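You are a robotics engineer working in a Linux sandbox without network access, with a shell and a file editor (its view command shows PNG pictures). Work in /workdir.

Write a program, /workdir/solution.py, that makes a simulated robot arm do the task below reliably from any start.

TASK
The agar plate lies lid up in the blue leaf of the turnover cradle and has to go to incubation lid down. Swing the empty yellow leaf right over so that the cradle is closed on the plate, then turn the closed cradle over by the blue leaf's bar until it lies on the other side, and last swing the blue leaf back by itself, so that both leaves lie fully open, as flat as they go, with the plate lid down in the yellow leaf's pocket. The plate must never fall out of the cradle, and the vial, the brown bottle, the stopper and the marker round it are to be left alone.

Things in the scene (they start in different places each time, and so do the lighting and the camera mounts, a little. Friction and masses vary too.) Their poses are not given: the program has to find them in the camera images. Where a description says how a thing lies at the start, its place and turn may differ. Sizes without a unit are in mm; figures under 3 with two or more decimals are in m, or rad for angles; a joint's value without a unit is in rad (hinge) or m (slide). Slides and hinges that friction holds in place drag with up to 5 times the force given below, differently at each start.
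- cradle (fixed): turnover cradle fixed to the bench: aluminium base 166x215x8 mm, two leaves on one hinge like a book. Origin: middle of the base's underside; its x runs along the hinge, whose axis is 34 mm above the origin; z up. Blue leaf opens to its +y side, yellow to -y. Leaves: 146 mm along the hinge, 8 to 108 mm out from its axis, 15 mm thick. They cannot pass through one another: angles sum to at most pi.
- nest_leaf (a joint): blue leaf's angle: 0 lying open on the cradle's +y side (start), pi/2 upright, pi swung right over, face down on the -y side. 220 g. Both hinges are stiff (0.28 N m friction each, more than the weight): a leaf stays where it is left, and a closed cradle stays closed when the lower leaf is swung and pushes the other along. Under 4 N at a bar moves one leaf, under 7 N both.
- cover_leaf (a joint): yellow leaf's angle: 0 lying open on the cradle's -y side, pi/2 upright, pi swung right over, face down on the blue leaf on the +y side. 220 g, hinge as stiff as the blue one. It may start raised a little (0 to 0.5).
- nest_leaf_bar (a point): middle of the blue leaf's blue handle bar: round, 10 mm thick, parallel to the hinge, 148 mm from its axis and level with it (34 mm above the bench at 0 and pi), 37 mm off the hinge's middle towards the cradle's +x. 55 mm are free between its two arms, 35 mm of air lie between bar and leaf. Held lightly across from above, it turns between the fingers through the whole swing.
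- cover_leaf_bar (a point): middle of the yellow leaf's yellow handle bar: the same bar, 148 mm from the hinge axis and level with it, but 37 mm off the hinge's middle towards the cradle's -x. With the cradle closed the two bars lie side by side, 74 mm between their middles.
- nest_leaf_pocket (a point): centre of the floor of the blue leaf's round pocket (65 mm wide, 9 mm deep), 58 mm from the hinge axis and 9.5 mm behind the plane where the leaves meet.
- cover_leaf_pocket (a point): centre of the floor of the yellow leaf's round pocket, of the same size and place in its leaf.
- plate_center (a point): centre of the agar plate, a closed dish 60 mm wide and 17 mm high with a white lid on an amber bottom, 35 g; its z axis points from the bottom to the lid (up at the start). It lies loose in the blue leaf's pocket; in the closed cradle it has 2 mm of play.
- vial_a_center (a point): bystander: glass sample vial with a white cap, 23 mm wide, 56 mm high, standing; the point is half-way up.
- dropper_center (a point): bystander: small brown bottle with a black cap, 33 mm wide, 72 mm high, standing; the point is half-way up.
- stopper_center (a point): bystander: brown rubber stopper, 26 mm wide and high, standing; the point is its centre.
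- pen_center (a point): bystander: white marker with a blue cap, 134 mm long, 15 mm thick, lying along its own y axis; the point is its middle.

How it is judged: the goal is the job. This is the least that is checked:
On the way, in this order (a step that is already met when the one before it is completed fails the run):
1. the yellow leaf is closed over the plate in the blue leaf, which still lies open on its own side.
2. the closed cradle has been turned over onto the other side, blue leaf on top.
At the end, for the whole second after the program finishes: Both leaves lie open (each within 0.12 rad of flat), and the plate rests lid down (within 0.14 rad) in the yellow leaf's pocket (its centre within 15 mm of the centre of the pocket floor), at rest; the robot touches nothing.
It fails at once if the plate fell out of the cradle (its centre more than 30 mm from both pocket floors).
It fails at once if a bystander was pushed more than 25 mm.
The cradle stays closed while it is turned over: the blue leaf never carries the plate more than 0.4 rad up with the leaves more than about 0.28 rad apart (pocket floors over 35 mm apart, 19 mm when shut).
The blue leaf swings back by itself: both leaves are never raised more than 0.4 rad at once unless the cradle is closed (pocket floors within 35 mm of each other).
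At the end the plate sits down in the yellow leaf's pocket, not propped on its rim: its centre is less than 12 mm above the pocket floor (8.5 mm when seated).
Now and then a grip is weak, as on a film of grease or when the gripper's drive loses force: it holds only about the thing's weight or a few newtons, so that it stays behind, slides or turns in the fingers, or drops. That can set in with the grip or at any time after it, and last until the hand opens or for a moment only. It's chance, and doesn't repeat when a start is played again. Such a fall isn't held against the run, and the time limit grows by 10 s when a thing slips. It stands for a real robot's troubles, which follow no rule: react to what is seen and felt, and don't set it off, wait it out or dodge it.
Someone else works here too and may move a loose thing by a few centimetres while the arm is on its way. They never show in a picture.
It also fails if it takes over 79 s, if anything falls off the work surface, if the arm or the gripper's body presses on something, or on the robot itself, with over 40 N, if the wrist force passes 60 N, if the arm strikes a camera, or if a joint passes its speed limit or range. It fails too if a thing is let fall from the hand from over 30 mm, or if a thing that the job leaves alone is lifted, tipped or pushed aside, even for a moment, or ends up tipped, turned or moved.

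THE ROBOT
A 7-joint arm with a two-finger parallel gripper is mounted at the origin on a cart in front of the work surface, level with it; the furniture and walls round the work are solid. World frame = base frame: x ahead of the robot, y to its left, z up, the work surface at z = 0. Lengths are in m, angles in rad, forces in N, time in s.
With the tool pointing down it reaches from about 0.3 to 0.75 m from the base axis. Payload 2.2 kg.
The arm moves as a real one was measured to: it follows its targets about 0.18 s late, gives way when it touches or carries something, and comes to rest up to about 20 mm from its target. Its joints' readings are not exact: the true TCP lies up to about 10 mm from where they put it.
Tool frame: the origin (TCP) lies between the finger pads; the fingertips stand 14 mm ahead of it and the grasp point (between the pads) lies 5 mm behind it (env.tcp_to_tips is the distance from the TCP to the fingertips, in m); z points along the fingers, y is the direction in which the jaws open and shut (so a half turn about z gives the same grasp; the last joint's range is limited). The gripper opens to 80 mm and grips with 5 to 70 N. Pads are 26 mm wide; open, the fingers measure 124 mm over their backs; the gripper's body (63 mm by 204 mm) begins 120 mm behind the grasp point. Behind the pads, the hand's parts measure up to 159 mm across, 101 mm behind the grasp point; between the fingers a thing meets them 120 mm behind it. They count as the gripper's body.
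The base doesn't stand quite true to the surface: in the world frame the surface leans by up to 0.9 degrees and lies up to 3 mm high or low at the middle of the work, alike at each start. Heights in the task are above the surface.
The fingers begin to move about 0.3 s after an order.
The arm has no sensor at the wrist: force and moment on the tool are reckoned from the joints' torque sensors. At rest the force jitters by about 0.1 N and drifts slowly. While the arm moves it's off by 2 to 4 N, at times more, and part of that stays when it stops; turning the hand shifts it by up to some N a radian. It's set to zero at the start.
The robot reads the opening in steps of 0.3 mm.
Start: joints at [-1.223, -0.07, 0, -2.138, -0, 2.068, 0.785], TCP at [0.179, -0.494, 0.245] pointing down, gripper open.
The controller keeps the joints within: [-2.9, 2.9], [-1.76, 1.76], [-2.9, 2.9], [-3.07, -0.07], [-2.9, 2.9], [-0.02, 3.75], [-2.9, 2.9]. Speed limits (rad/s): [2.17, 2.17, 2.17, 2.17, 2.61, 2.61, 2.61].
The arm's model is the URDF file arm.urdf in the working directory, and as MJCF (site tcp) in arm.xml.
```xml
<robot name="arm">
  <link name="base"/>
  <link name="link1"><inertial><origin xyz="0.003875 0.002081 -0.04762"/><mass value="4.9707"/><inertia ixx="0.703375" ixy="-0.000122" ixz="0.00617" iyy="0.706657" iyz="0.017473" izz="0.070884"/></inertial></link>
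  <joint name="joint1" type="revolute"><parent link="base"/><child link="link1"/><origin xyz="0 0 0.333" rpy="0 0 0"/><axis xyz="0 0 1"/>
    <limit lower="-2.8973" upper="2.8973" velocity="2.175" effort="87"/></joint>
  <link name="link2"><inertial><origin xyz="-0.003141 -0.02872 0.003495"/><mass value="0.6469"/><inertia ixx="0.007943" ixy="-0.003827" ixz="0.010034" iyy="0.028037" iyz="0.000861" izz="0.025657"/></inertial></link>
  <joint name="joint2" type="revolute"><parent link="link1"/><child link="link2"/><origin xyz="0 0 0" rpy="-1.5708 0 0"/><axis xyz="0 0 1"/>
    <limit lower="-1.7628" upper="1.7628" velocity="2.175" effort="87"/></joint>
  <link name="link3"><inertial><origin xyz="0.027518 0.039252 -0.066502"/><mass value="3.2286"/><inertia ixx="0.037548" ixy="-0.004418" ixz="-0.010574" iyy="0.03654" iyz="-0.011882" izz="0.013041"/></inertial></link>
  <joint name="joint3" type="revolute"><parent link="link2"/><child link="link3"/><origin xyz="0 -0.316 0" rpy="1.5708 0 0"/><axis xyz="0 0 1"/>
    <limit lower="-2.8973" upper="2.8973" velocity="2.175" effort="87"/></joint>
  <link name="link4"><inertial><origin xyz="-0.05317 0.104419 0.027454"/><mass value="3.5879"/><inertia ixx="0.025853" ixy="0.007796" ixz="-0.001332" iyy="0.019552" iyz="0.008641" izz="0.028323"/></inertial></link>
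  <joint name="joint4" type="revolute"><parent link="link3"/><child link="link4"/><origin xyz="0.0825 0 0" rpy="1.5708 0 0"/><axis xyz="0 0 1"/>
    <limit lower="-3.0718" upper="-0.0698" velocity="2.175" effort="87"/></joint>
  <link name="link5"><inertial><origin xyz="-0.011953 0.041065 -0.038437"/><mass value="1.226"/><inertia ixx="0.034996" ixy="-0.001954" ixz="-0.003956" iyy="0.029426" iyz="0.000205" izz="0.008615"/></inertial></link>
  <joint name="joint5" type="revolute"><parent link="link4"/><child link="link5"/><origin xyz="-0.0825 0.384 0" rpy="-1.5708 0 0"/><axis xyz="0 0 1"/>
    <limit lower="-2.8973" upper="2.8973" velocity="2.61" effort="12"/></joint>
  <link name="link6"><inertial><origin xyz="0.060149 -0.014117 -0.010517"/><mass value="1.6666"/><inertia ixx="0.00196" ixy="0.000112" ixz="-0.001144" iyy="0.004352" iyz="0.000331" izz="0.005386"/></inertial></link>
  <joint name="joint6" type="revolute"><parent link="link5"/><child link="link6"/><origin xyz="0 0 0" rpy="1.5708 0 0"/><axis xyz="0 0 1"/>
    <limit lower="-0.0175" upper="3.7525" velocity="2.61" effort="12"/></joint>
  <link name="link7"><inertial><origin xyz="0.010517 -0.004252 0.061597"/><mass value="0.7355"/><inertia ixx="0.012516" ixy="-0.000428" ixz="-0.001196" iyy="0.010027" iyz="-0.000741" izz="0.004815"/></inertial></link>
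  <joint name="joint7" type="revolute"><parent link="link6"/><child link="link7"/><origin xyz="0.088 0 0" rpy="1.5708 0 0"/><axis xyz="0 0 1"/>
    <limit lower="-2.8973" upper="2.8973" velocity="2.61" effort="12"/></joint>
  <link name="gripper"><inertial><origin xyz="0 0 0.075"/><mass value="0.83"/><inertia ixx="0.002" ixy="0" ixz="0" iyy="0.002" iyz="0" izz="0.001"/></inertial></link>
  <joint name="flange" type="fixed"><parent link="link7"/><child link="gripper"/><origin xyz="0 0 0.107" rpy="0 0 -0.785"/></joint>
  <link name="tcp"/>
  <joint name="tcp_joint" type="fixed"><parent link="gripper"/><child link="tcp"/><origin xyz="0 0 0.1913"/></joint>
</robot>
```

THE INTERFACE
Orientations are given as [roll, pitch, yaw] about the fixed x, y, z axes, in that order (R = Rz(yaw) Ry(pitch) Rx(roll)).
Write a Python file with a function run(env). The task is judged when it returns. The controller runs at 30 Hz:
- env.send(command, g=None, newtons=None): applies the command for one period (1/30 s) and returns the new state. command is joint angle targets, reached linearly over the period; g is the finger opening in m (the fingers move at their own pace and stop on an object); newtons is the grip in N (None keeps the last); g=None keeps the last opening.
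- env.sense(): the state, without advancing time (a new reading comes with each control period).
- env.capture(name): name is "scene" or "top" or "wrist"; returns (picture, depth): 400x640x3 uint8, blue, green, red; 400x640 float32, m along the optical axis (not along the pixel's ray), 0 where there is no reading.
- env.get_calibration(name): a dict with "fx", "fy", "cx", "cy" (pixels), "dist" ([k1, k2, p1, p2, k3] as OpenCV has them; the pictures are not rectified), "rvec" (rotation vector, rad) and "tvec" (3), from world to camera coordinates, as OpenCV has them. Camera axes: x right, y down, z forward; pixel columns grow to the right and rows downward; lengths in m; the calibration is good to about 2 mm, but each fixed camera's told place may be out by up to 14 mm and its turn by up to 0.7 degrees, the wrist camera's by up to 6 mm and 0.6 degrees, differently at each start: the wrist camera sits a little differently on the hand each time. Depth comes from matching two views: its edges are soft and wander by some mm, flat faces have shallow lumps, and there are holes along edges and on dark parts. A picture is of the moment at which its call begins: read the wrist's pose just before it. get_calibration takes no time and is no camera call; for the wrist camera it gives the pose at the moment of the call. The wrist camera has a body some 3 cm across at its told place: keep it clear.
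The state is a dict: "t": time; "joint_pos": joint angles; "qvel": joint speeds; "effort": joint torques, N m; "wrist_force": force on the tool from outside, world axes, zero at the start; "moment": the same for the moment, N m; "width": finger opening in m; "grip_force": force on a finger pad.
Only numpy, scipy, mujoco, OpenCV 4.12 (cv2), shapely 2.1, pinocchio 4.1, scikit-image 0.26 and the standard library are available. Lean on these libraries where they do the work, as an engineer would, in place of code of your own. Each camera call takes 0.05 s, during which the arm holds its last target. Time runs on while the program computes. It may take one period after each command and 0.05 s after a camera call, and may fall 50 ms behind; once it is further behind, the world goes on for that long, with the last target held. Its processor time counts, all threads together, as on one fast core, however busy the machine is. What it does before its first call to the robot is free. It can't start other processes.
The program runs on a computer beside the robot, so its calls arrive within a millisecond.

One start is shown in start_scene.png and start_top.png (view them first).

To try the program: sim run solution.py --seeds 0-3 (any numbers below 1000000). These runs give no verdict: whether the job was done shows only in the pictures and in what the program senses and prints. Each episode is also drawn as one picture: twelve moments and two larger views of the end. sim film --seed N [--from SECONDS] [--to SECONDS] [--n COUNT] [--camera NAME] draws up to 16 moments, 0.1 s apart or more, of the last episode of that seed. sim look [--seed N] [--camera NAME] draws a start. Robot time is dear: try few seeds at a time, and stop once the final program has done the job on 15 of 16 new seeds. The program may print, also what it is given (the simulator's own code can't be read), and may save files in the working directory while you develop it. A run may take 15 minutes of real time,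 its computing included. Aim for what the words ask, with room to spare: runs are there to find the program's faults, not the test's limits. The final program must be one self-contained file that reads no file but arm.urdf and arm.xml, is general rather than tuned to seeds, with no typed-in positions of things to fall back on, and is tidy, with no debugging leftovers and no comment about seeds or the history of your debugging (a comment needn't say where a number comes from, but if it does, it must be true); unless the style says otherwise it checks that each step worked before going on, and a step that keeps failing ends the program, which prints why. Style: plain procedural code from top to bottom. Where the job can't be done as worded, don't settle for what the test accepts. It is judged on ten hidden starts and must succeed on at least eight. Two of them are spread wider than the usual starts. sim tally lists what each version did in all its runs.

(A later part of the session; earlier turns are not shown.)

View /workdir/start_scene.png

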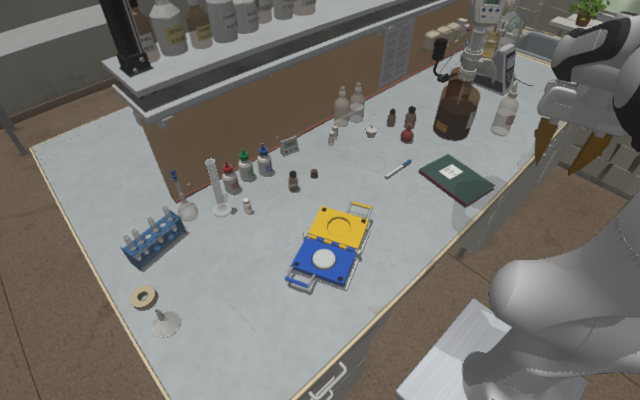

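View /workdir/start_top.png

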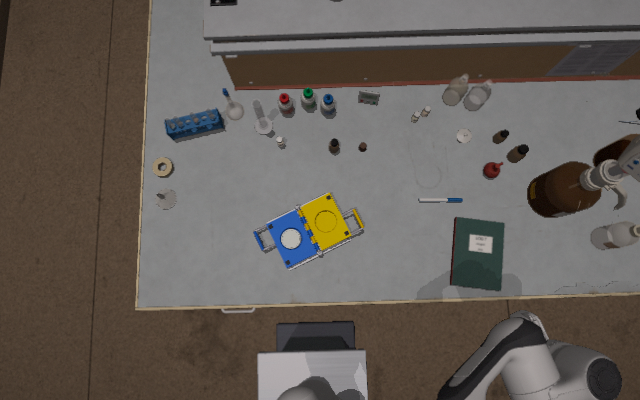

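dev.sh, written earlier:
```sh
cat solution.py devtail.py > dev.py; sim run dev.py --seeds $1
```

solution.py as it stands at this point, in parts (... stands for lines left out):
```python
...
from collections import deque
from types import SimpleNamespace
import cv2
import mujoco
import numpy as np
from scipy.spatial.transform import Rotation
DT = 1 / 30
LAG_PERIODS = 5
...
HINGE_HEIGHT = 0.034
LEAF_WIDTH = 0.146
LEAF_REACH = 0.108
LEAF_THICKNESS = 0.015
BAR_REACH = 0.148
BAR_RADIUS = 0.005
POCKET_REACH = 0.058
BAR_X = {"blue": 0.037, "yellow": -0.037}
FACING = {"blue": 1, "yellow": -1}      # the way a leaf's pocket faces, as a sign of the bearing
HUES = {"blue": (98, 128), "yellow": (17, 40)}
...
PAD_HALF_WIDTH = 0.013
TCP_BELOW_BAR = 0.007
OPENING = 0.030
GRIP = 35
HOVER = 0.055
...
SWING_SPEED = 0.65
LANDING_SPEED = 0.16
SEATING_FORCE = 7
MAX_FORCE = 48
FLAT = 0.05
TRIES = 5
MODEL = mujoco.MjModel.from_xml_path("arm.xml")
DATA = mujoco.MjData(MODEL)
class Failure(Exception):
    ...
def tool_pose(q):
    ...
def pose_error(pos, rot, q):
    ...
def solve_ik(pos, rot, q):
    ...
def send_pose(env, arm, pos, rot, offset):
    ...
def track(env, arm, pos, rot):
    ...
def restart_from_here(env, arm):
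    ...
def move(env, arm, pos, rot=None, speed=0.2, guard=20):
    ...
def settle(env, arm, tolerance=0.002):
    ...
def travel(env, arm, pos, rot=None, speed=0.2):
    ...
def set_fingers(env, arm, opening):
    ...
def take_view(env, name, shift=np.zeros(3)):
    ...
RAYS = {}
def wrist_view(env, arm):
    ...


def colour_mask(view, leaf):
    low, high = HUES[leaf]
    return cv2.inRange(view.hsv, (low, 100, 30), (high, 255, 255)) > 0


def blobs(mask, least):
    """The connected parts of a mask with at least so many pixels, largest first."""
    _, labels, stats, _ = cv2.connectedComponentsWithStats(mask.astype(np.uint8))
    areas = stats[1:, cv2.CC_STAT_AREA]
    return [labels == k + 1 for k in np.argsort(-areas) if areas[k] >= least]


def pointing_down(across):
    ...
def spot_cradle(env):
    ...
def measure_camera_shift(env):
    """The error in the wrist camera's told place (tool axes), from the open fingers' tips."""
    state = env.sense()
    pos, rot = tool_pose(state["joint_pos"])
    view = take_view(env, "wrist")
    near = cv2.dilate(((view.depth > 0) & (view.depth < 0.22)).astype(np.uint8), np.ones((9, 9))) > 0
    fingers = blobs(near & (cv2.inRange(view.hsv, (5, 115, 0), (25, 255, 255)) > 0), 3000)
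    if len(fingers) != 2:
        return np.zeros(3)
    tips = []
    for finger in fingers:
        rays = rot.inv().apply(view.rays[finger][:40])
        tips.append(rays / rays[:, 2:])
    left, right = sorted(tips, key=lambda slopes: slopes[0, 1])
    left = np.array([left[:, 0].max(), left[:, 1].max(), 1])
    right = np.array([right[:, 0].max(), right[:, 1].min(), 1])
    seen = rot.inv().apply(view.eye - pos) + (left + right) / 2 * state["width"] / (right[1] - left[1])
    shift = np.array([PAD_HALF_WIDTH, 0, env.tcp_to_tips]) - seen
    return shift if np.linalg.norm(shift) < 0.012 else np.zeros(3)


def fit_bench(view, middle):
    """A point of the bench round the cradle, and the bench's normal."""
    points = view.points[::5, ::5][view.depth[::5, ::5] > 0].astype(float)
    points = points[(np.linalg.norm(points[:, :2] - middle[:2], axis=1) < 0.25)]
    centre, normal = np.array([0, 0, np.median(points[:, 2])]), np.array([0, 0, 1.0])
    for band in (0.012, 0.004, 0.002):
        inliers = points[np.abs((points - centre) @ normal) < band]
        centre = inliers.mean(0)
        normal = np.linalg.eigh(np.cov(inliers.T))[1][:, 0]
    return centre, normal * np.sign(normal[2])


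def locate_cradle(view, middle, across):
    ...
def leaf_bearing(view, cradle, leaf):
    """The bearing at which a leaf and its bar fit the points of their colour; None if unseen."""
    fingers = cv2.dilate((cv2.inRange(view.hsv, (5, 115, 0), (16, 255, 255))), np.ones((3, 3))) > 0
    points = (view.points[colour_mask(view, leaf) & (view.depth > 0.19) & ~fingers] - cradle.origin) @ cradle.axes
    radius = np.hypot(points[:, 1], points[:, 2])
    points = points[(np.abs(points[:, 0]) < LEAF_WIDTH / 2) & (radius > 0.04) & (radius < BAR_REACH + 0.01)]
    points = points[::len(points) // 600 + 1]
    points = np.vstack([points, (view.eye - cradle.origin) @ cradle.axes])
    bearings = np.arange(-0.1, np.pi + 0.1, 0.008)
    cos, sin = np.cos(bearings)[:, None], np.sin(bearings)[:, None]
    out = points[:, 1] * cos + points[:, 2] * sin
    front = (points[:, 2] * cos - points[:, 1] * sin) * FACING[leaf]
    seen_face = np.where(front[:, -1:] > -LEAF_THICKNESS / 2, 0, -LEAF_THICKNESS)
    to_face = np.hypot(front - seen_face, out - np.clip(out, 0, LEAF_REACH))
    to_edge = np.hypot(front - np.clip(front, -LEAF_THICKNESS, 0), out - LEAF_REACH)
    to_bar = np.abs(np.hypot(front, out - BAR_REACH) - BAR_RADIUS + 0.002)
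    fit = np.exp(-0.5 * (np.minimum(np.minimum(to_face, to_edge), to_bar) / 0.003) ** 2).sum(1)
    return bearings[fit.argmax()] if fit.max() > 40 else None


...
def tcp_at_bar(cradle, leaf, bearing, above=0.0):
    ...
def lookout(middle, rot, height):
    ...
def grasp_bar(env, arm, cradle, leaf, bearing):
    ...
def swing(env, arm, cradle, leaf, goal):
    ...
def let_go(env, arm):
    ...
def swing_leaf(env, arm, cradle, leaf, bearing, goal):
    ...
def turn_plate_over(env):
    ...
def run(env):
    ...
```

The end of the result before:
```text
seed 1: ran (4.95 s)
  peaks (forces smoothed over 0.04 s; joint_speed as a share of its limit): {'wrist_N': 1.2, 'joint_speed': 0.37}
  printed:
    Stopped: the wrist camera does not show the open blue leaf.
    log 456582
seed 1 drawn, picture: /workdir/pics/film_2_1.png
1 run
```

```bash
cd /workdir; cat > rp.py <<'E'
import pickle,numpy as np,cv2,solution as S
np.set_printoptions(precision=4,suppress=True,linewidth=170)
class R:
    tcp_to_tips=.014
    def __init__(s,c): s.c=c
    def sense(s): return s.c[1]
    def get_calibration(s,n): return s.c[2]
    def capture(s,n): return s.c[3],s.c[4]
def load(t): S.RAYS.clear(); return pickle.load(open(f'data/r{t}.pk','rb'))
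E
python3 -c "
from rp import *
log,caps,cr=load(456582)
m,a=S.spot_cradle(R(caps[0])); print(m,a, S.measure_camera_shift(R(caps[1])))
v=S.take_view(R(caps[2]),'wrist'); print(S.fit_bench(v,m),[b.sum() for b in S.blobs(S.colour_mask(v,'blue'),100)])
cv2.imwrite('pics/m.png',np.hstack([caps[2][3],np.dstack([S.colour_mask(v,'blue'),S.colour_mask(v,'yellow'),S.colour_mask(v,'yellow')]).astype(np.uint8)*255]))
"
```

View /workdir/pics/m.png

```text
[ 0.553  -0.0024  0.034 ] [-0.3486  0.9373 -0.    ] [0.003  0.0034 0.003 ]
(array([0.5547, 0.0283, 0.0366]), array([-0.0103,  0.0133,  0.9999])) [np.int64(10351), np.int64(512)]
```

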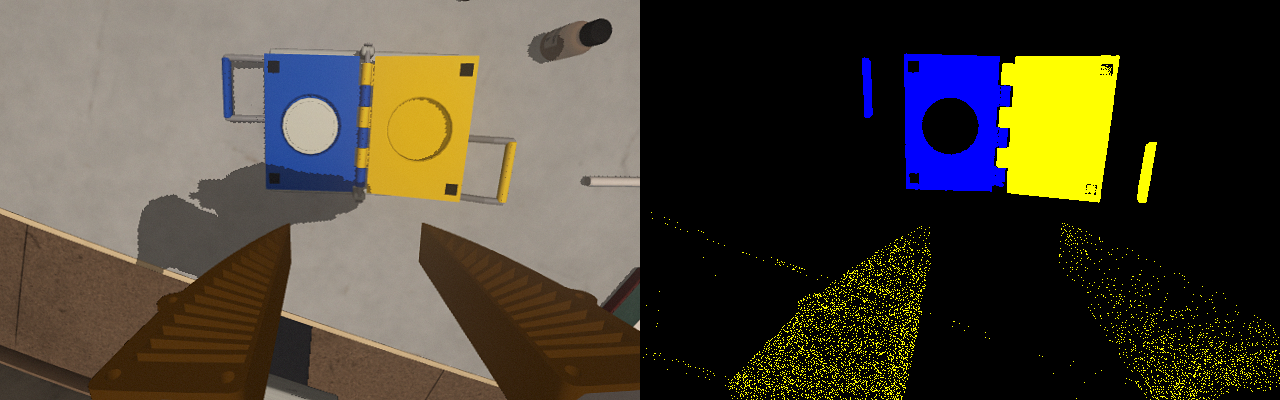

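```bash
cd /workdir; python3 - <<'E'
s=open('solution.py').read()
s=s.replace("points = points[(np.linalg.norm(points[:, :2] - middle[:2], axis=1) < 0.25)]","points = points[(np.linalg.norm(points[:, :2] - middle[:2], axis=1) < 0.25) & (np.abs(points[:, 2]) < 0.025)]")
s=s.replace('''def blobs(''','''def near_fingers(view):
    """The pixels of a wrist picture on or next to the fingers."""
    return cv2.dilate(((view.depth > 0) & (view.depth < 0.205)).astype(np.uint8), np.ones((13, 13))) > 0


def blobs(''')
s=s.replace('''    near = cv2.dilate(((view.depth > 0) & (view.depth < 0.22)).astype(np.uint8), np.ones((9, 9))) > 0
''','').replace("blobs(near & (","blobs(near_fingers(view) & (")
s=s.replace('''    fingers = cv2.dilate((cv2.inRange(view.hsv, (5, 115, 0), (16, 255, 255))), np.ones((3, 3))) > 0
''','').replace("(view.depth > 0.19) & ~fingers]","(view.depth > 0) & ~near_fingers(view)]")
open('solution.py','w').write(s)
E
sh dev.sh 1
```

```text
seed 1: ran (43.82 s)
  peaks (forces smoothed over 0.04 s; joint_speed as a share of its limit): {'wrist_N': 22.9, 'joint_speed': 0.37}
  printed:
    [0.003  0.0034 0.003 ] [ 0.5694 -0.0242  0.0348] [0.9436 0.3309 0.0094] [-0.0158  0.0167  0.9997] 2.8680000000000025 -0.00399999999999992
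    15.9 s, yellow leaf: the hand came to a stop, 0.02 rad from its goal 0.0200000000000001
    28.2 s, blue leaf: the hand came to a stop, 0.00 rad from its goal 3.140000000000003
    40.4 s, blue leaf: the hand came to a stop, 0.01 rad from its goal 0.012000000000000094
    -0.00399999999999992 3.148000000000003
    log 456582
seed 1 drawn, picture: /workdir/pics/film_3_1.png
1 run
```

View /workdir/pics/film_3_1.png

```bash
cd /workdir; cat > tr.py <<'E'
from rp import *
import sys
log,caps,cr=load(sys.argv[1]); step=int(sys.argv[2]) if len(sys.argv)>2 else 8
t0=float(sys.argv[3]) if len(sys.argv)>3 else 0; t1=float(sys.argv[4]) if len(sys.argv)>4 else 999
for i,(c,g,s,who) in enumerate(log):
    if i%step or not t0<=s['t']<=t1: continue
    p,r=S.tool_pose(s['joint_pos']); pc,rc=S.tool_pose(c)
    l=(p-cr.origin)@cr.axes+[0,0,S.TCP_BELOW_BAR]; b=np.pi/2-np.arctan2(l[1],l[2]); 
    F=cr.axes@np.array([[1,0,0],[0,np.cos(b),-np.sin(b)],[0,np.sin(b),np.cos(b)]])
    f=lambda a,k=1,n=1:' '.join('%6.*f'%(n,x*k) for x in a)
    print('%5.2f %-9s x%6.1f r%6.1f b%6.3f |lead xrt'%(s['t'],who[:9],l[0]*1e3,np.hypot(*l[1:])*1e3,b),f((pc-p)@F,1e3),'|F',f(s['wrist_force']@F),'|rot',f((r*cr.grasp.inv()).as_rotvec(),1e3,0),'w%5.1f g%5.1f'%(s['width']*1e3,s['grip_force']))
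E
python3 tr.py 456582 8 4.5 41; python3 -c "
from rp import *
log,caps,cr=load(456582)
ims=[c[3] for c in caps[3:7]]
cv2.imwrite('pics/m.png',np.vstack([np.hstack(ims[:2]),np.hstack(ims[2:])]))"
```

View /workdir/pics/m.png

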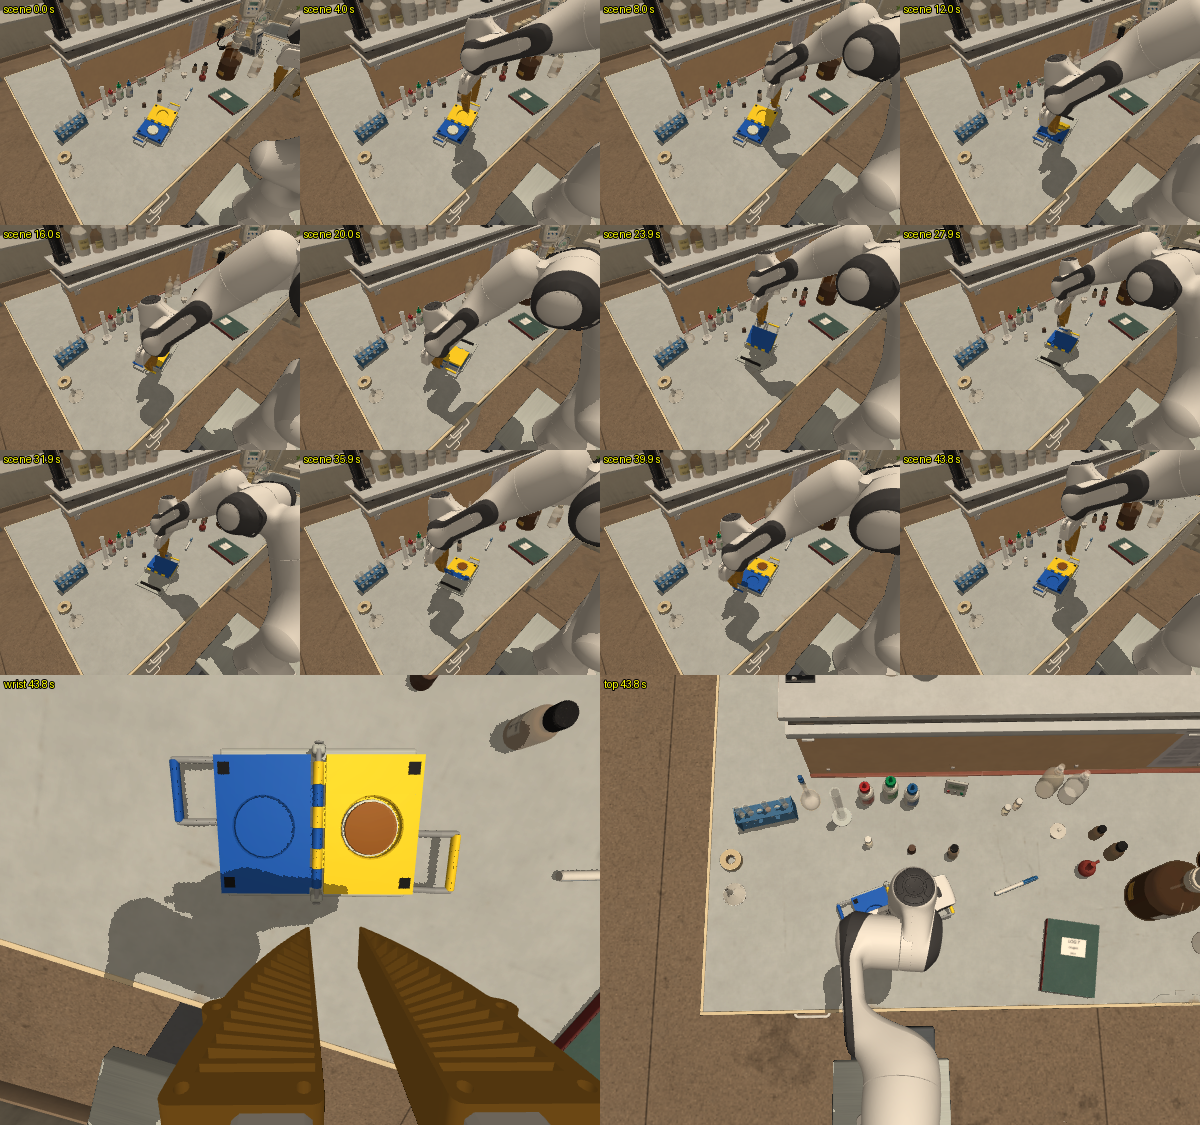

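```text
 4.72 track     x -44.5 r 146.0 b 2.400 |lead xrt   14.4   13.5   35.8 |F    4.0   -5.4   -5.5 |rot     -0      5      2 w 30.0 g  0.0
 4.98 track     x -38.4 r 160.3 b 2.673 |lead xrt   11.3    9.9    2.8 |F    2.3   -4.1   -2.6 |rot      1      7     -2 w 30.0 g  0.0
 5.25 track     x -34.2 r 164.3 b 2.707 |lead xrt    4.3    2.7  -10.2 |F    3.8   -6.8   -4.7 |rot     -0      4     -2 w 30.0 g  0.0
 5.52 track     x -32.3 r 164.6 b 2.692 |lead xrt   -1.3    0.0  -10.9 |F    3.1   -5.4   -3.4 |rot     -1     -0      1 w 30.0 g  0.0
 5.78 track     x -32.6 r 164.9 b 2.680 |lead xrt   -4.5   -3.3  -10.6 |F    2.7   -4.6   -2.8 |rot     -2     -2      2 w 30.0 g  0.0
 6.05 track     x -35.4 r 162.6 b 2.671 |lead xrt   -1.9   -1.9   -9.2 |F    3.1   -5.2   -3.0 |rot     -1      1      2 w 30.0 g  0.0
 6.32 track     x -37.6 r 160.0 b 2.676 |lead xrt    0.8   -6.9    4.9 |F    2.7   -6.4   -3.8 |rot     -0      4      3 w 30.0 g  0.0
 6.58 track     x -40.1 r 152.2 b 2.755 |lead xrt    6.3   -6.1   14.1 |F    4.4   -5.5   -3.9 |rot     -1     -1      3 w 30.0 g  0.0
 6.85 track     x -40.1 r 145.4 b 2.884 |lead xrt    8.3    2.5   -4.3 |F    4.3   -7.4   -2.0 |rot     -0      3      3 w 30.0 g  0.0
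 7.12 track     x -38.0 r 146.9 b 2.887 |lead xrt    7.3    2.5   -8.2 |F    2.6   -6.1   -1.8 |rot     -1     -1      3 w 30.0 g  0.0
 7.38 grasp_bar x -36.4 r 148.4 b 2.879 |lead xrt    4.9    0.4   -7.0 |F    1.9   -6.0   -1.6 |rot     -2     -4      3 w 30.0 g  0.0
 7.65 grasp_bar x -36.4 r 148.4 b 2.879 |lead xrt    4.9    0.4   -7.0 |F    1.8   -6.1   -1.6 |rot     -2     -4      3 w 26.5 g  0.0
 7.92 grasp_bar x -36.0 r 146.6 b 2.877 |lead xrt    4.5    2.1   -6.8 |F   -0.6   -6.7   -3.6 |rot      0     -3      3 w  6.6 g 35.0
 8.18 swing     x -36.1 r 146.5 b 2.878 |lead xrt    4.3    1.6   -4.2 |F    0.6   -5.2   -5.1 |rot      0     -3      3 w  6.6 g 35.0
 8.45 swing     x -36.0 r 146.6 b 2.877 |lead xrt    4.0    1.7  -20.6 |F    1.0   -6.4   -0.4 |rot      0     -3      3 w  6.6 g 35.0
 8.72 swing     x -35.9 r 146.6 b 2.860 |lead xrt    3.6    2.0  -43.4 |F    1.8   -6.9    7.4 |rot      0     -2      4 w  6.6 g 35.0
 8.98 swing     x -36.0 r 146.8 b 2.710 |lead xrt    3.4    2.0  -47.0 |F    0.9   -9.5    7.7 |rot      3      7      7 w  6.6 g 35.0
 9.25 swing     x -35.9 r 147.2 b 2.531 |lead xrt    3.1    1.1  -46.1 |F   -0.3   -6.9    6.0 |rot      2      4      1 w  6.6 g 35.0
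 9.52 swing     x -35.9 r 147.8 b 2.355 |lead xrt    2.7    0.2  -45.7 |F   -0.0   -5.0    4.2 |rot     -5     -4     -2 w  6.6 g 35.0
 9.78 swing     x -35.8 r 148.4 b 2.178 |lead xrt    2.4   -0.3  -45.2 |F   -3.2   -2.8    4.7 |rot     -9     -8     -2 w  6.6 g 35.0
10.05 swing     x -35.9 r 149.3 b 2.007 |lead xrt    2.1   -0.9  -45.6 |F    0.9   -1.4    4.1 |rot     -9     -8     -2 w  6.6 g 35.0
10.32 swing     x -35.8 r 150.1 b 1.837 |lead xrt    1.7   -0.9  -46.0 |F   -1.5    1.0    3.3 |rot     -9     -7     -1 w  6.6 g 35.0
10.58 swing     x -35.7 r 150.8 b 1.664 |lead xrt    1.2   -0.5  -46.0 |F   -1.2    2.5    3.0 |rot     -8     -6      1 w  6.6 g 35.0
10.85 swing     x -35.7 r 151.6 b 1.483 |lead xrt    0.9   -0.0  -44.9 |F    0.7    4.7    2.4 |rot     -8     -1      3 w  6.6 g 35.0
11.12 swing     x -35.6 r 151.3 b 1.289 |lead xrt    0.5    1.2  -41.8 |F    0.9    3.8    2.7 |rot     -5     11      5 w  6.6 g 35.0
11.38 swing     x -35.4 r 150.8 b 1.094 |lead xrt   -0.1    2.5  -38.5 |F    2.6    7.7    3.5 |rot      3      8      4 w  6.6 g 35.0
11.65 swing     x -35.2 r 150.6 b 0.910 |lead xrt   -0.7    3.2  -37.0 |F    3.0    3.3    4.5 |rot      6     -7      2 w  6.6 g 35.0
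11.92 swing     x -35.0 r 150.6 b 0.741 |lead xrt   -1.4    3.3  -37.6 |F    3.8    4.5    4.3 |rot      7    -14      1 w  6.6 g 35.0
12.18 swing     x -34.9 r 150.7 b 0.556 |lead xrt   -2.1    3.2  -35.9 |F    3.4    5.3    4.7 |rot      7     -6      1 w  6.6 g 35.0
12.45 swing     x -34.8 r 151.0 b 0.369 |lead xrt   -2.8    3.0  -31.8 |F    3.2    7.6    6.8 |rot      7     -0      1 w  6.6 g 35.0
12.72 swing     x -34.7 r 151.5 b 0.208 |lead xrt   -3.5    3.0  -23.2 |F    2.6    7.8    7.0 |rot      6      3      2 w  6.6 g 35.0
12.98 swing     x -34.6 r 151.9 b 0.110 |lead xrt   -4.1    2.9  -16.9 |F    4.7    6.1    7.4 |rot      5      4      0 w  6.6 g 35.0
13.25 swing     x -34.6 r 152.1 b 0.059 |lead xrt   -4.8    2.8  -15.7 |F    4.7    8.2    8.7 |rot      6      3     -2 w  6.6 g 35.0
13.52 swing     x -34.5 r 152.4 b 0.019 |lead xrt   -5.5    3.0  -16.1 |F    5.3    7.7    9.4 |rot      6     -0     -3 w  6.6 g 35.0
13.78 swing     x -34.5 r 152.6 b-0.021 |lead xrt   -6.3    3.0  -16.5 |F    2.1    7.0   18.2 |rot      6     -1     -4 w  6.6 g 35.0
14.05 let_go    x -34.2 r 152.5 b-0.019 |lead xrt   -0.2    0.1   -0.4 |F    3.4    8.1    3.5 |rot      6     -2     -4 w  6.6 g 35.0
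14.32 let_go    x -34.3 r 152.6 b-0.020 |lead xrt   -0.1    0.0   -0.2 |F    4.3    6.9   -0.7 |rot      6     -2     -4 w 10.1 g  0.0
14.58 let_go    x -35.6 r 152.8 b-0.032 |lead xrt    1.1   -0.2    1.7 |F    4.1    7.3   -0.3 |rot      5      2     -4 w 29.4 g  0.0
14.85 track     x -35.7 r 152.6 b-0.034 |lead xrt    0.2   -0.2    8.0 |F    4.5    7.9    0.2 |rot      4      2     -1 w 30.0 g  0.0
15.12 track     x -34.5 r 152.1 b 0.005 |lead xrt   -1.5    0.4   44.5 |F    1.6    5.1   -1.1 |rot      2     -0      2 w 30.0 g  0.0
15.38 track     x -31.3 r 157.1 b 0.281 |lead xrt   -7.4    7.4   20.7 |F    4.0    5.0   -2.5 |rot      3     -1      2 w 30.0 g  0.0
15.65 track     x -33.7 r 162.3 b 0.379 |lead xrt   -7.5   -1.2   -9.2 |F    3.9    5.4   -2.6 |rot      3     -6      4 w 30.0 g  0.0
15.97 track     x -41.8 r 159.7 b 0.315 |lead xrt    9.3    2.2    5.0 |F    2.4    7.0   -1.8 |rot     -2     16      5 w 30.0 g  0.0
16.23 track     x -33.1 r 159.7 b 0.335 |lead xrt   42.6   -2.6   -7.6 |F    1.1    6.4   -1.6 |rot     -0      3      3 w 30.0 g  0.0
16.50 track     x  16.4 r 156.0 b 0.308 |lead xrt   36.4   -5.7  -19.6 |F    2.7    6.7   -1.0 |rot      5    -22      3 w 30.0 g  0.0
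16.77 track     x  47.4 r 149.3 b 0.155 |lead xrt   -6.1    4.3   15.3 |F    4.4    5.5   -1.5 |rot      0     -0      2 w 30.0 g  0.0
17.03 track     x  47.4 r 150.4 b 0.201 |lead xrt  -13.4    5.2   13.8 |F    4.3    5.5   -0.9 |rot      0      0      1 w 30.0 g  0.0
17.30 track     x  40.8 r 152.2 b 0.235 |lead xrt   -9.2    2.9    4.4 |F    4.1    5.4   -1.0 |rot      0      1      1 w 30.0 g  0.0
17.57 track     x  37.2 r 152.1 b 0.219 |lead xrt   -3.5    2.1    5.8 |F    5.2    5.9   -0.7 |rot     -1      7      0 w 30.0 g  0.0
17.83 track     x  34.6 r 152.0 b 0.206 |lead xrt    0.4   -2.4  -11.6 |F    5.7    8.0    0.9 |rot     -2     11     -0 w 30.0 g  0.0
18.10 track     x  33.3 r 149.7 b 0.091 |lead xrt    5.2   -2.5  -14.0 |F    4.7    5.3    0.9 |rot     -1      5      0 w 30.0 g  0.0
18.37 track     x  32.4 r 150.3 b-0.025 |lead xrt    9.5   -4.0    6.7 |F    3.0    6.9    2.5 |rot     -2      7      1 w 30.0 g  0.5
18.63 track     x  36.2 r 149.5 b-0.009 |lead xrt    5.8   -4.3    5.1 |F    3.2    6.4   -0.0 |rot     -0      0      0 w 30.0 g  0.1
18.90 grasp_bar x  36.7 r 149.3 b-0.007 |lead xrt    5.1   -4.1    4.7 |F    3.2    5.6   -0.1 |rot     -0     -1      0 w 30.0 g  0.2
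19.17 grasp_bar x  36.7 r 148.9 b-0.007 |lead xrt    5.1   -3.7    4.7 |F    2.9    4.9    0.3 |rot     -0     -1     -1 w 20.9 g  0.0
19.43 grasp_bar x  37.0 r 152.1 b-0.007 |lead xrt    4.8   -6.9    4.6 |F    3.6    8.6   -0.6 |rot      0     -0      3 w  6.6 g 35.0
19.70 swing     x  37.0 r 152.1 b-0.007 |lead xrt    4.3   -3.5    7.1 |F    2.8    7.4    1.0 |rot      0     -0      2 w  6.6 g 35.0
19.97 swing     x  37.1 r 152.1 b-0.005 |lead xrt    4.1   -3.2   26.6 |F    3.6    7.0   -6.0 |rot      0     -1      1 w  6.6 g 35.0
20.23 swing     x  37.3 r 152.1 b 0.002 |lead xrt    3.9   -2.8   51.2 |F    5.1    6.8  -18.1 |rot     -0      1      0 w  6.6 g 35.0
20.50 swing     x  37.1 r 151.9 b 0.114 |lead xrt    4.1   -1.5   60.3 |F    4.3    3.7  -18.1 |rot     -3     10     -1 w  6.6 g 35.0
20.77 swing     x  36.9 r 151.4 b 0.293 |lead xrt    4.2   -1.7   59.4 |F    3.0    3.7  -18.7 |rot     -3      7    -10 w  6.6 g 35.0
21.03 swing     x  36.7 r 151.0 b 0.464 |lead xrt    4.5   -1.8   59.8 |F    3.3    5.4  -20.7 |rot     -3      4    -13 w  6.6 g 35.0
21.30 swing     x  36.5 r 150.9 b 0.633 |lead xrt    4.8   -1.6   60.5 |F    4.4    7.4  -21.1 |rot      1      4     -4 w  6.6 g 35.0
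21.57 swing     x  36.4 r 151.0 b 0.799 |lead xrt    5.1   -1.0   61.5 |F    4.3    5.7  -20.4 |rot      9      6     -0 w  6.6 g 35.0
21.83 swing     x  36.2 r 151.2 b 0.966 |lead xrt    5.5   -0.5   62.4 |F    2.7    8.6  -22.0 |rot     12      5      1 w  6.6 g 35.0
22.10 swing     x  36.0 r 151.7 b 1.135 |lead xrt    5.9    0.2   63.0 |F    1.0    6.9  -22.7 |rot     13      4      0 w  6.6 g 35.0
22.37 swing     x  35.7 r 152.1 b 1.315 |lead xrt    6.4    0.7   62.1 |F    2.5    4.0  -22.7 |rot     13     -4     -1 w  6.6 g 35.0
22.63 swing     x  35.6 r 152.2 b 1.491 |lead xrt    7.0    1.1   61.7 |F    0.9    2.7  -22.8 |rot     13    -11     -3 w  6.6 g 35.0
22.90 swing     x  35.4 r 152.2 b 1.665 |lead xrt    7.5    2.1   61.5 |F    0.9    2.9  -22.2 |rot     12     -7     -4 w  6.6 g 35.0
23.17 swing     x  35.3 r 152.2 b 1.861 |lead xrt    8.1    3.3   58.1 |F   -0.8    0.9  -21.4 |rot      1     -5     -4 w  6.6 g 35.0
23.43 swing     x  35.1 r 151.6 b 2.053 |lead xrt    8.7    4.7   55.3 |F    2.5   -1.4  -21.0 |rot     -4      1     -3 w  6.6 g 35.0
23.70 swing     x  35.1 r 150.2 b 2.242 |lead xrt    9.3    6.7   52.9 |F    2.3   -2.0  -19.5 |rot     -5      8     -3 w  6.6 g 35.0
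23.97 swing     x  35.2 r 148.8 b 2.448 |lead xrt    9.7    8.3   48.1 |F    1.1   -5.0  -19.0 |rot     -7      3     -3 w  6.6 g 35.0
24.23 swing     x  35.3 r 147.7 b 2.648 |lead xrt   10.1    9.3   44.2 |F    0.2   -5.9  -17.9 |rot     -9     -3     -2 w  6.6 g 35.0
24.50 swing     x  35.5 r 147.0 b 2.839 |lead xrt   10.3    9.4   36.9 |F    0.9   -7.7  -15.5 |rot     -9     -3     -1 w  6.6 g 35.0
24.77 swing     x  35.6 r 146.6 b 2.985 |lead xrt   10.6    8.8   27.3 |F   -0.5   -7.5  -14.9 |rot    -10     -2     -0 w  6.6 g 35.0
25.03 swing     x  35.6 r 146.5 b 3.057 |lead xrt   11.0    8.2   23.4 |F    0.3   -7.2  -13.9 |rot    -11     -1      1 w  6.6 g 35.0
25.30 swing     x  35.6 r 146.4 b 3.096 |lead xrt   11.3    7.5   24.0 |F    0.5   -8.8  -14.9 |rot    -10      1      3 w  6.6 g 35.0
25.57 swing     x  35.6 r 146.4 b 3.139 |lead xrt   11.7    6.6   24.0 |F   -0.2   -8.9  -13.3 |rot    -10      1      4 w  6.6 g 35.0
25.83 swing     x  35.8 r 146.4 b 3.158 |lead xrt   11.8    5.3   27.5 |F   -2.6  -11.0  -19.2 |rot     -8      0      3 w  6.6 g 35.0
26.10 let_go    x  35.8 r 146.3 b 3.159 |lead xrt    4.6    1.5   11.7 |F   -3.4  -10.1  -21.1 |rot     -4     -0      2 w  6.6 g 35.0
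26.37 let_go    x  35.7 r 146.4 b 3.155 |lead xrt    0.1   -0.1    0.5 |F    2.7   -8.0   -5.8 |rot     -3     -0      1 w  6.6 g 35.0
26.63 let_go    x  35.6 r 146.3 b 3.159 |lead xrt    0.3    0.1   -0.0 |F    4.7   -6.8   -0.5 |rot     -3      0      1 w 13.0 g  0.0
26.90 let_go    x  34.6 r 145.7 b 3.175 |lead xrt    1.2    0.6   -2.4 |F    4.6   -5.7   -1.1 |rot     -3      4      1 w 29.7 g  0.0
27.17 track     x  34.6 r 145.7 b 3.176 |lead xrt    0.2   -0.1  -11.3 |F    4.3   -5.0   -0.8 |rot     -2      4      1 w 30.0 g  0.0
27.43 track     x  37.3 r 147.6 b 3.110 |lead xrt   -3.8   -0.3  -46.4 |F    2.9   -6.7    1.4 |rot     -5     -6      1 w 30.0 g  0.0
27.70 track     x  37.3 r 156.6 b 2.817 |lead xrt   -5.6    0.4  -13.6 |F    5.2   -5.4   -2.4 |rot     -5     -5      1 w 30.0 g  0.0
27.97 track     x  35.0 r 158.3 b 2.767 |lead xrt   -3.9   -5.9    5.2 |F    4.7   -5.9   -4.0 |rot     -4     -2      1 w 30.0 g  0.0
28.28 track     x  31.2 r 152.5 b 2.818 |lead xrt    5.0    3.9   -5.0 |F    5.5   -5.1   -2.0 |rot      1     13     -1 w 30.0 g  0.0
28.55 track     x  32.3 r 152.5 b 2.827 |lead xrt    8.4    0.7   12.3 |F    3.8   -5.3   -2.3 |rot      1      9     -2 w 30.0 g  0.0
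28.82 track     x  33.4 r 149.1 b 2.928 |lead xrt    9.3    6.3   -4.3 |F    4.5   -5.3   -1.4 |rot      1      7     -2 w 30.0 g  0.0
29.08 track     x  37.4 r 152.1 b 2.920 |lead xrt    5.2    3.8   -6.3 |F    4.9   -7.0   -1.9 |rot     -1     -1     -2 w 30.0 g  0.0
29.35 track     x  38.8 r 153.3 b 2.912 |lead xrt    1.4   -0.4    1.0 |F    4.1   -7.2   -0.5 |rot     -2     -4     -3 w 30.0 g  0.0
29.62 track     x  36.9 r 150.5 b 2.953 |lead xrt    3.4   -1.9   16.9 |F    3.7   -5.4   -2.0 |rot      1      4     -2 w 30.0 g  0.0
29.88 track     x  37.3 r 147.9 b 3.109 |lead xrt    2.8    1.4    5.3 |F    3.6   -5.9   -0.2 |rot      1      3     -1 w 30.0 g  0.0
30.15 track     x  36.8 r 148.0 b 3.172 |lead xrt    3.9    1.6   -8.7 |F    2.3   -6.4   -1.9 |rot      1      4     -1 w 30.0 g  0.0
30.42 track     x  37.5 r 148.4 b 3.168 |lead xrt    2.6    0.7  -10.7 |F    4.2   -7.6   -0.3 |rot      0      1     -1 w 30.0 g  0.0
30.68 track     x  38.4 r 148.9 b 3.153 |lead xrt    0.6   -0.5   -9.2 |F    4.1   -8.0    0.8 |rot     -0     -2     -0 w 30.0 g  0.0
30.95 track     x  38.6 r 149.1 b 3.150 |lead xrt   -0.8   -1.4   -9.0 |F    4.4   -7.7    0.8 |rot     -1     -3     -0 w 30.0 g  0.0
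31.22 grasp_bar x  38.6 r 149.1 b 3.150 |lead xrt   -0.8   -1.4   -9.0 |F    4.5   -7.7    0.6 |rot     -1     -3     -0 w 30.0 g  0.0
31.48 grasp_bar x  38.6 r 149.1 b 3.150 |lead xrt   -0.8   -1.4   -9.0 |F    4.3   -7.7    0.7 |rot     -1     -3     -0 w 17.7 g  0.0
31.75 swing     x  39.0 r 146.5 b 3.151 |lead xrt   -0.4    1.4   -0.2 |F    2.1   -9.2    0.0 |rot      5     -2     -0 w  6.6 g 35.0
32.02 swing     x  38.8 r 146.4 b 3.152 |lead xrt   -0.6    1.1   -9.0 |F    3.1   -8.6   -2.0 |rot      5     -2     -0 w  6.6 g 35.0
32.28 swing     x  39.0 r 146.6 b 3.149 |lead xrt   -1.3    0.8  -29.7 |F    3.4   -7.9    6.3 |rot      5     -3     -0 w  6.6 g 35.0
32.55 swing     x  39.1 r 146.7 b 3.093 |lead xrt   -2.0    1.0  -47.0 |F    2.3   -7.9    9.9 |rot      5     -2     -0 w  6.6 g 35.0
32.82 swing     x  39.0 r 146.8 b 2.913 |lead xrt   -2.5    0.9  -46.1 |F    3.0  -10.2    9.6 |rot      6      2      5 w  6.6 g 35.0
33.08 swing     x  39.0 r 147.2 b 2.736 |lead xrt   -3.0    0.3  -45.6 |F    1.2   -7.6    7.3 |rot      4     -3     13 w  6.6 g 35.0
33.35 swing     x  38.9 r 147.8 b 2.560 |lead xrt   -3.5   -0.2  -45.2 |F    1.5   -6.7    6.8 |rot     -5     -6      8 w  6.6 g 35.0
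33.62 swing     x  38.9 r 148.6 b 2.385 |lead xrt   -3.9   -0.9  -44.9 |F    1.6   -5.2    5.3 |rot     -9     -7      3 w  6.6 g 35.0
33.88 swing     x  38.9 r 149.5 b 2.215 |lead xrt   -4.4   -1.5  -45.3 |F    1.1   -3.7    5.3 |rot    -10     -7      1 w  6.6 g 35.0
34.15 swing     x  38.9 r 150.4 b 2.046 |lead xrt   -4.9   -1.7  -46.0 |F    2.0   -2.7    2.7 |rot    -10     -7     -0 w  6.6 g 35.0
34.42 swing     x  38.9 r 151.3 b 1.878 |lead xrt   -5.4   -1.6  -46.7 |F    1.1   -1.1    2.0 |rot    -10     -7      0 w  6.6 g 35.0
34.68 swing     x  38.9 r 152.2 b 1.708 |lead xrt   -6.0   -1.3  -47.2 |F    0.5    1.2    2.9 |rot    -10     -6      1 w  6.6 g 35.0
34.95 swing     x  38.8 r 153.1 b 1.531 |lead xrt   -6.4   -1.2  -46.6 |F    2.8    2.7    4.1 |rot    -10     -2      3 w  6.6 g 35.0
35.22 swing     x  38.8 r 153.7 b 1.336 |lead xrt   -6.8   -0.4  -43.5 |F    4.1    5.2    3.5 |rot     -2      8      3 w  6.6 g 35.0
35.48 swing     x  39.0 r 153.0 b 1.142 |lead xrt   -7.5    1.2  -40.4 |F    4.0    6.3    2.9 |rot      5      6      3 w  6.6 g 35.0
35.75 swing     x  39.1 r 152.5 b 0.952 |lead xrt   -8.2    2.2  -37.9 |F    4.8    4.2    4.1 |rot      7     -3      2 w  6.6 g 35.0
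36.02 swing     x  39.2 r 152.3 b 0.786 |lead xrt   -8.9    2.5  -39.0 |F    6.7    4.8    5.2 |rot      9    -13     -0 w  6.6 g 35.0
36.28 swing     x  39.3 r 152.0 b 0.605 |lead xrt   -9.6    2.8  -37.9 |F    6.4    6.3    4.9 |rot      8     -7     -0 w  6.6 g 35.0
36.55 swing     x  39.5 r 151.8 b 0.420 |lead xrt  -10.4    2.6  -35.4 |F    7.5    5.8    4.7 |rot      6     -1      1 w  6.6 g 35.0
36.82 swing     x  39.6 r 151.8 b 0.248 |lead xrt  -11.1    2.1  -27.6 |F    6.7    7.1    6.4 |rot      5      2      2 w  6.6 g 35.0
37.08 swing     x  39.6 r 152.0 b 0.134 |lead xrt  -11.9    1.5  -20.6 |F    6.1    8.4    8.4 |rot      5      4      1 w  6.6 g 35.0
37.35 swing     x  39.7 r 152.1 b 0.075 |lead xrt  -12.7    1.5  -18.3 |F    7.8    7.9    7.1 |rot      6      3     -0 w  6.6 g 35.0
37.62 swing     x  39.7 r 152.2 b 0.036 |lead xrt  -13.4    1.4  -18.9 |F    7.9    7.5    7.3 |rot      6      0     -2 w  6.6 g 35.0
37.88 swing     x  39.8 r 152.3 b-0.005 |lead xrt  -14.2    1.3  -19.1 |F    6.4    8.5   14.8 |rot      7     -1     -3 w  6.6 g 35.0
38.15 swing     x  39.7 r 152.3 b-0.006 |lead xrt  -14.9    1.5  -25.3 |F    6.2    8.4   14.8 |rot      7     -1     -4 w  6.6 g 35.0
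38.42 let_go    x  40.3 r 152.3 b-0.003 |lead xrt   -0.6    0.0   -0.6 |F    3.4    6.4    4.1 |rot      6     -3     -4 w  6.6 g 35.0
38.68 let_go    x  40.3 r 152.3 b-0.003 |lead xrt   -0.6    0.0   -0.6 |F    3.4    6.7    4.8 |rot      6     -3     -4 w  6.6 g 35.0
38.95 let_go    x  39.2 r 152.5 b-0.016 |lead xrt    0.5   -0.1    1.4 |F    5.1    5.6    1.0 |rot      5      1     -4 w 25.6 g  0.0
39.22 track     x  38.7 r 152.6 b-0.021 |lead xrt    0.0   -0.1    1.4 |F    4.8    6.2    1.6 |rot      5      2     -4 w 30.0 g  0.0
39.48 track     x  39.0 r 152.2 b-0.017 |lead xrt   -0.0   -0.6   31.2 |F    4.2    7.0    0.2 |rot      3      1     -1 w 30.0 g  0.0
39.75 track     x  42.1 r 153.6 b 0.178 |lead xrt   -5.4    7.9   39.4 |F    4.9    5.0   -3.9 |rot      2      1      1 w 30.0 g  0.0
40.02 track     x  43.3 r 163.2 b 0.400 |lead xrt   -9.9   -0.6   -7.8 |F    4.5    5.5   -3.3 |rot      5    -10      1 w 30.0 g  0.0
40.28 track     x  34.3 r 160.4 b 0.337 |lead xrt    3.9    1.9    1.8 |F    3.0    6.5   -3.4 |rot     -2     12      3 w 30.0 g  0.0
40.60 track     x  34.2 r 159.9 b 0.326 |lead xrt    2.9   -2.8   16.3 |F    4.3    7.1   -1.3 |rot     -2     13      3 w 30.0 g  0.0
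40.87 track     x  37.3 r 151.3 b 0.431 |lead xrt  -29.8  -14.0   51.2 |F    5.6    6.9   -3.7 |rot     -1     -7     -9 w 30.0 g  0.0
```

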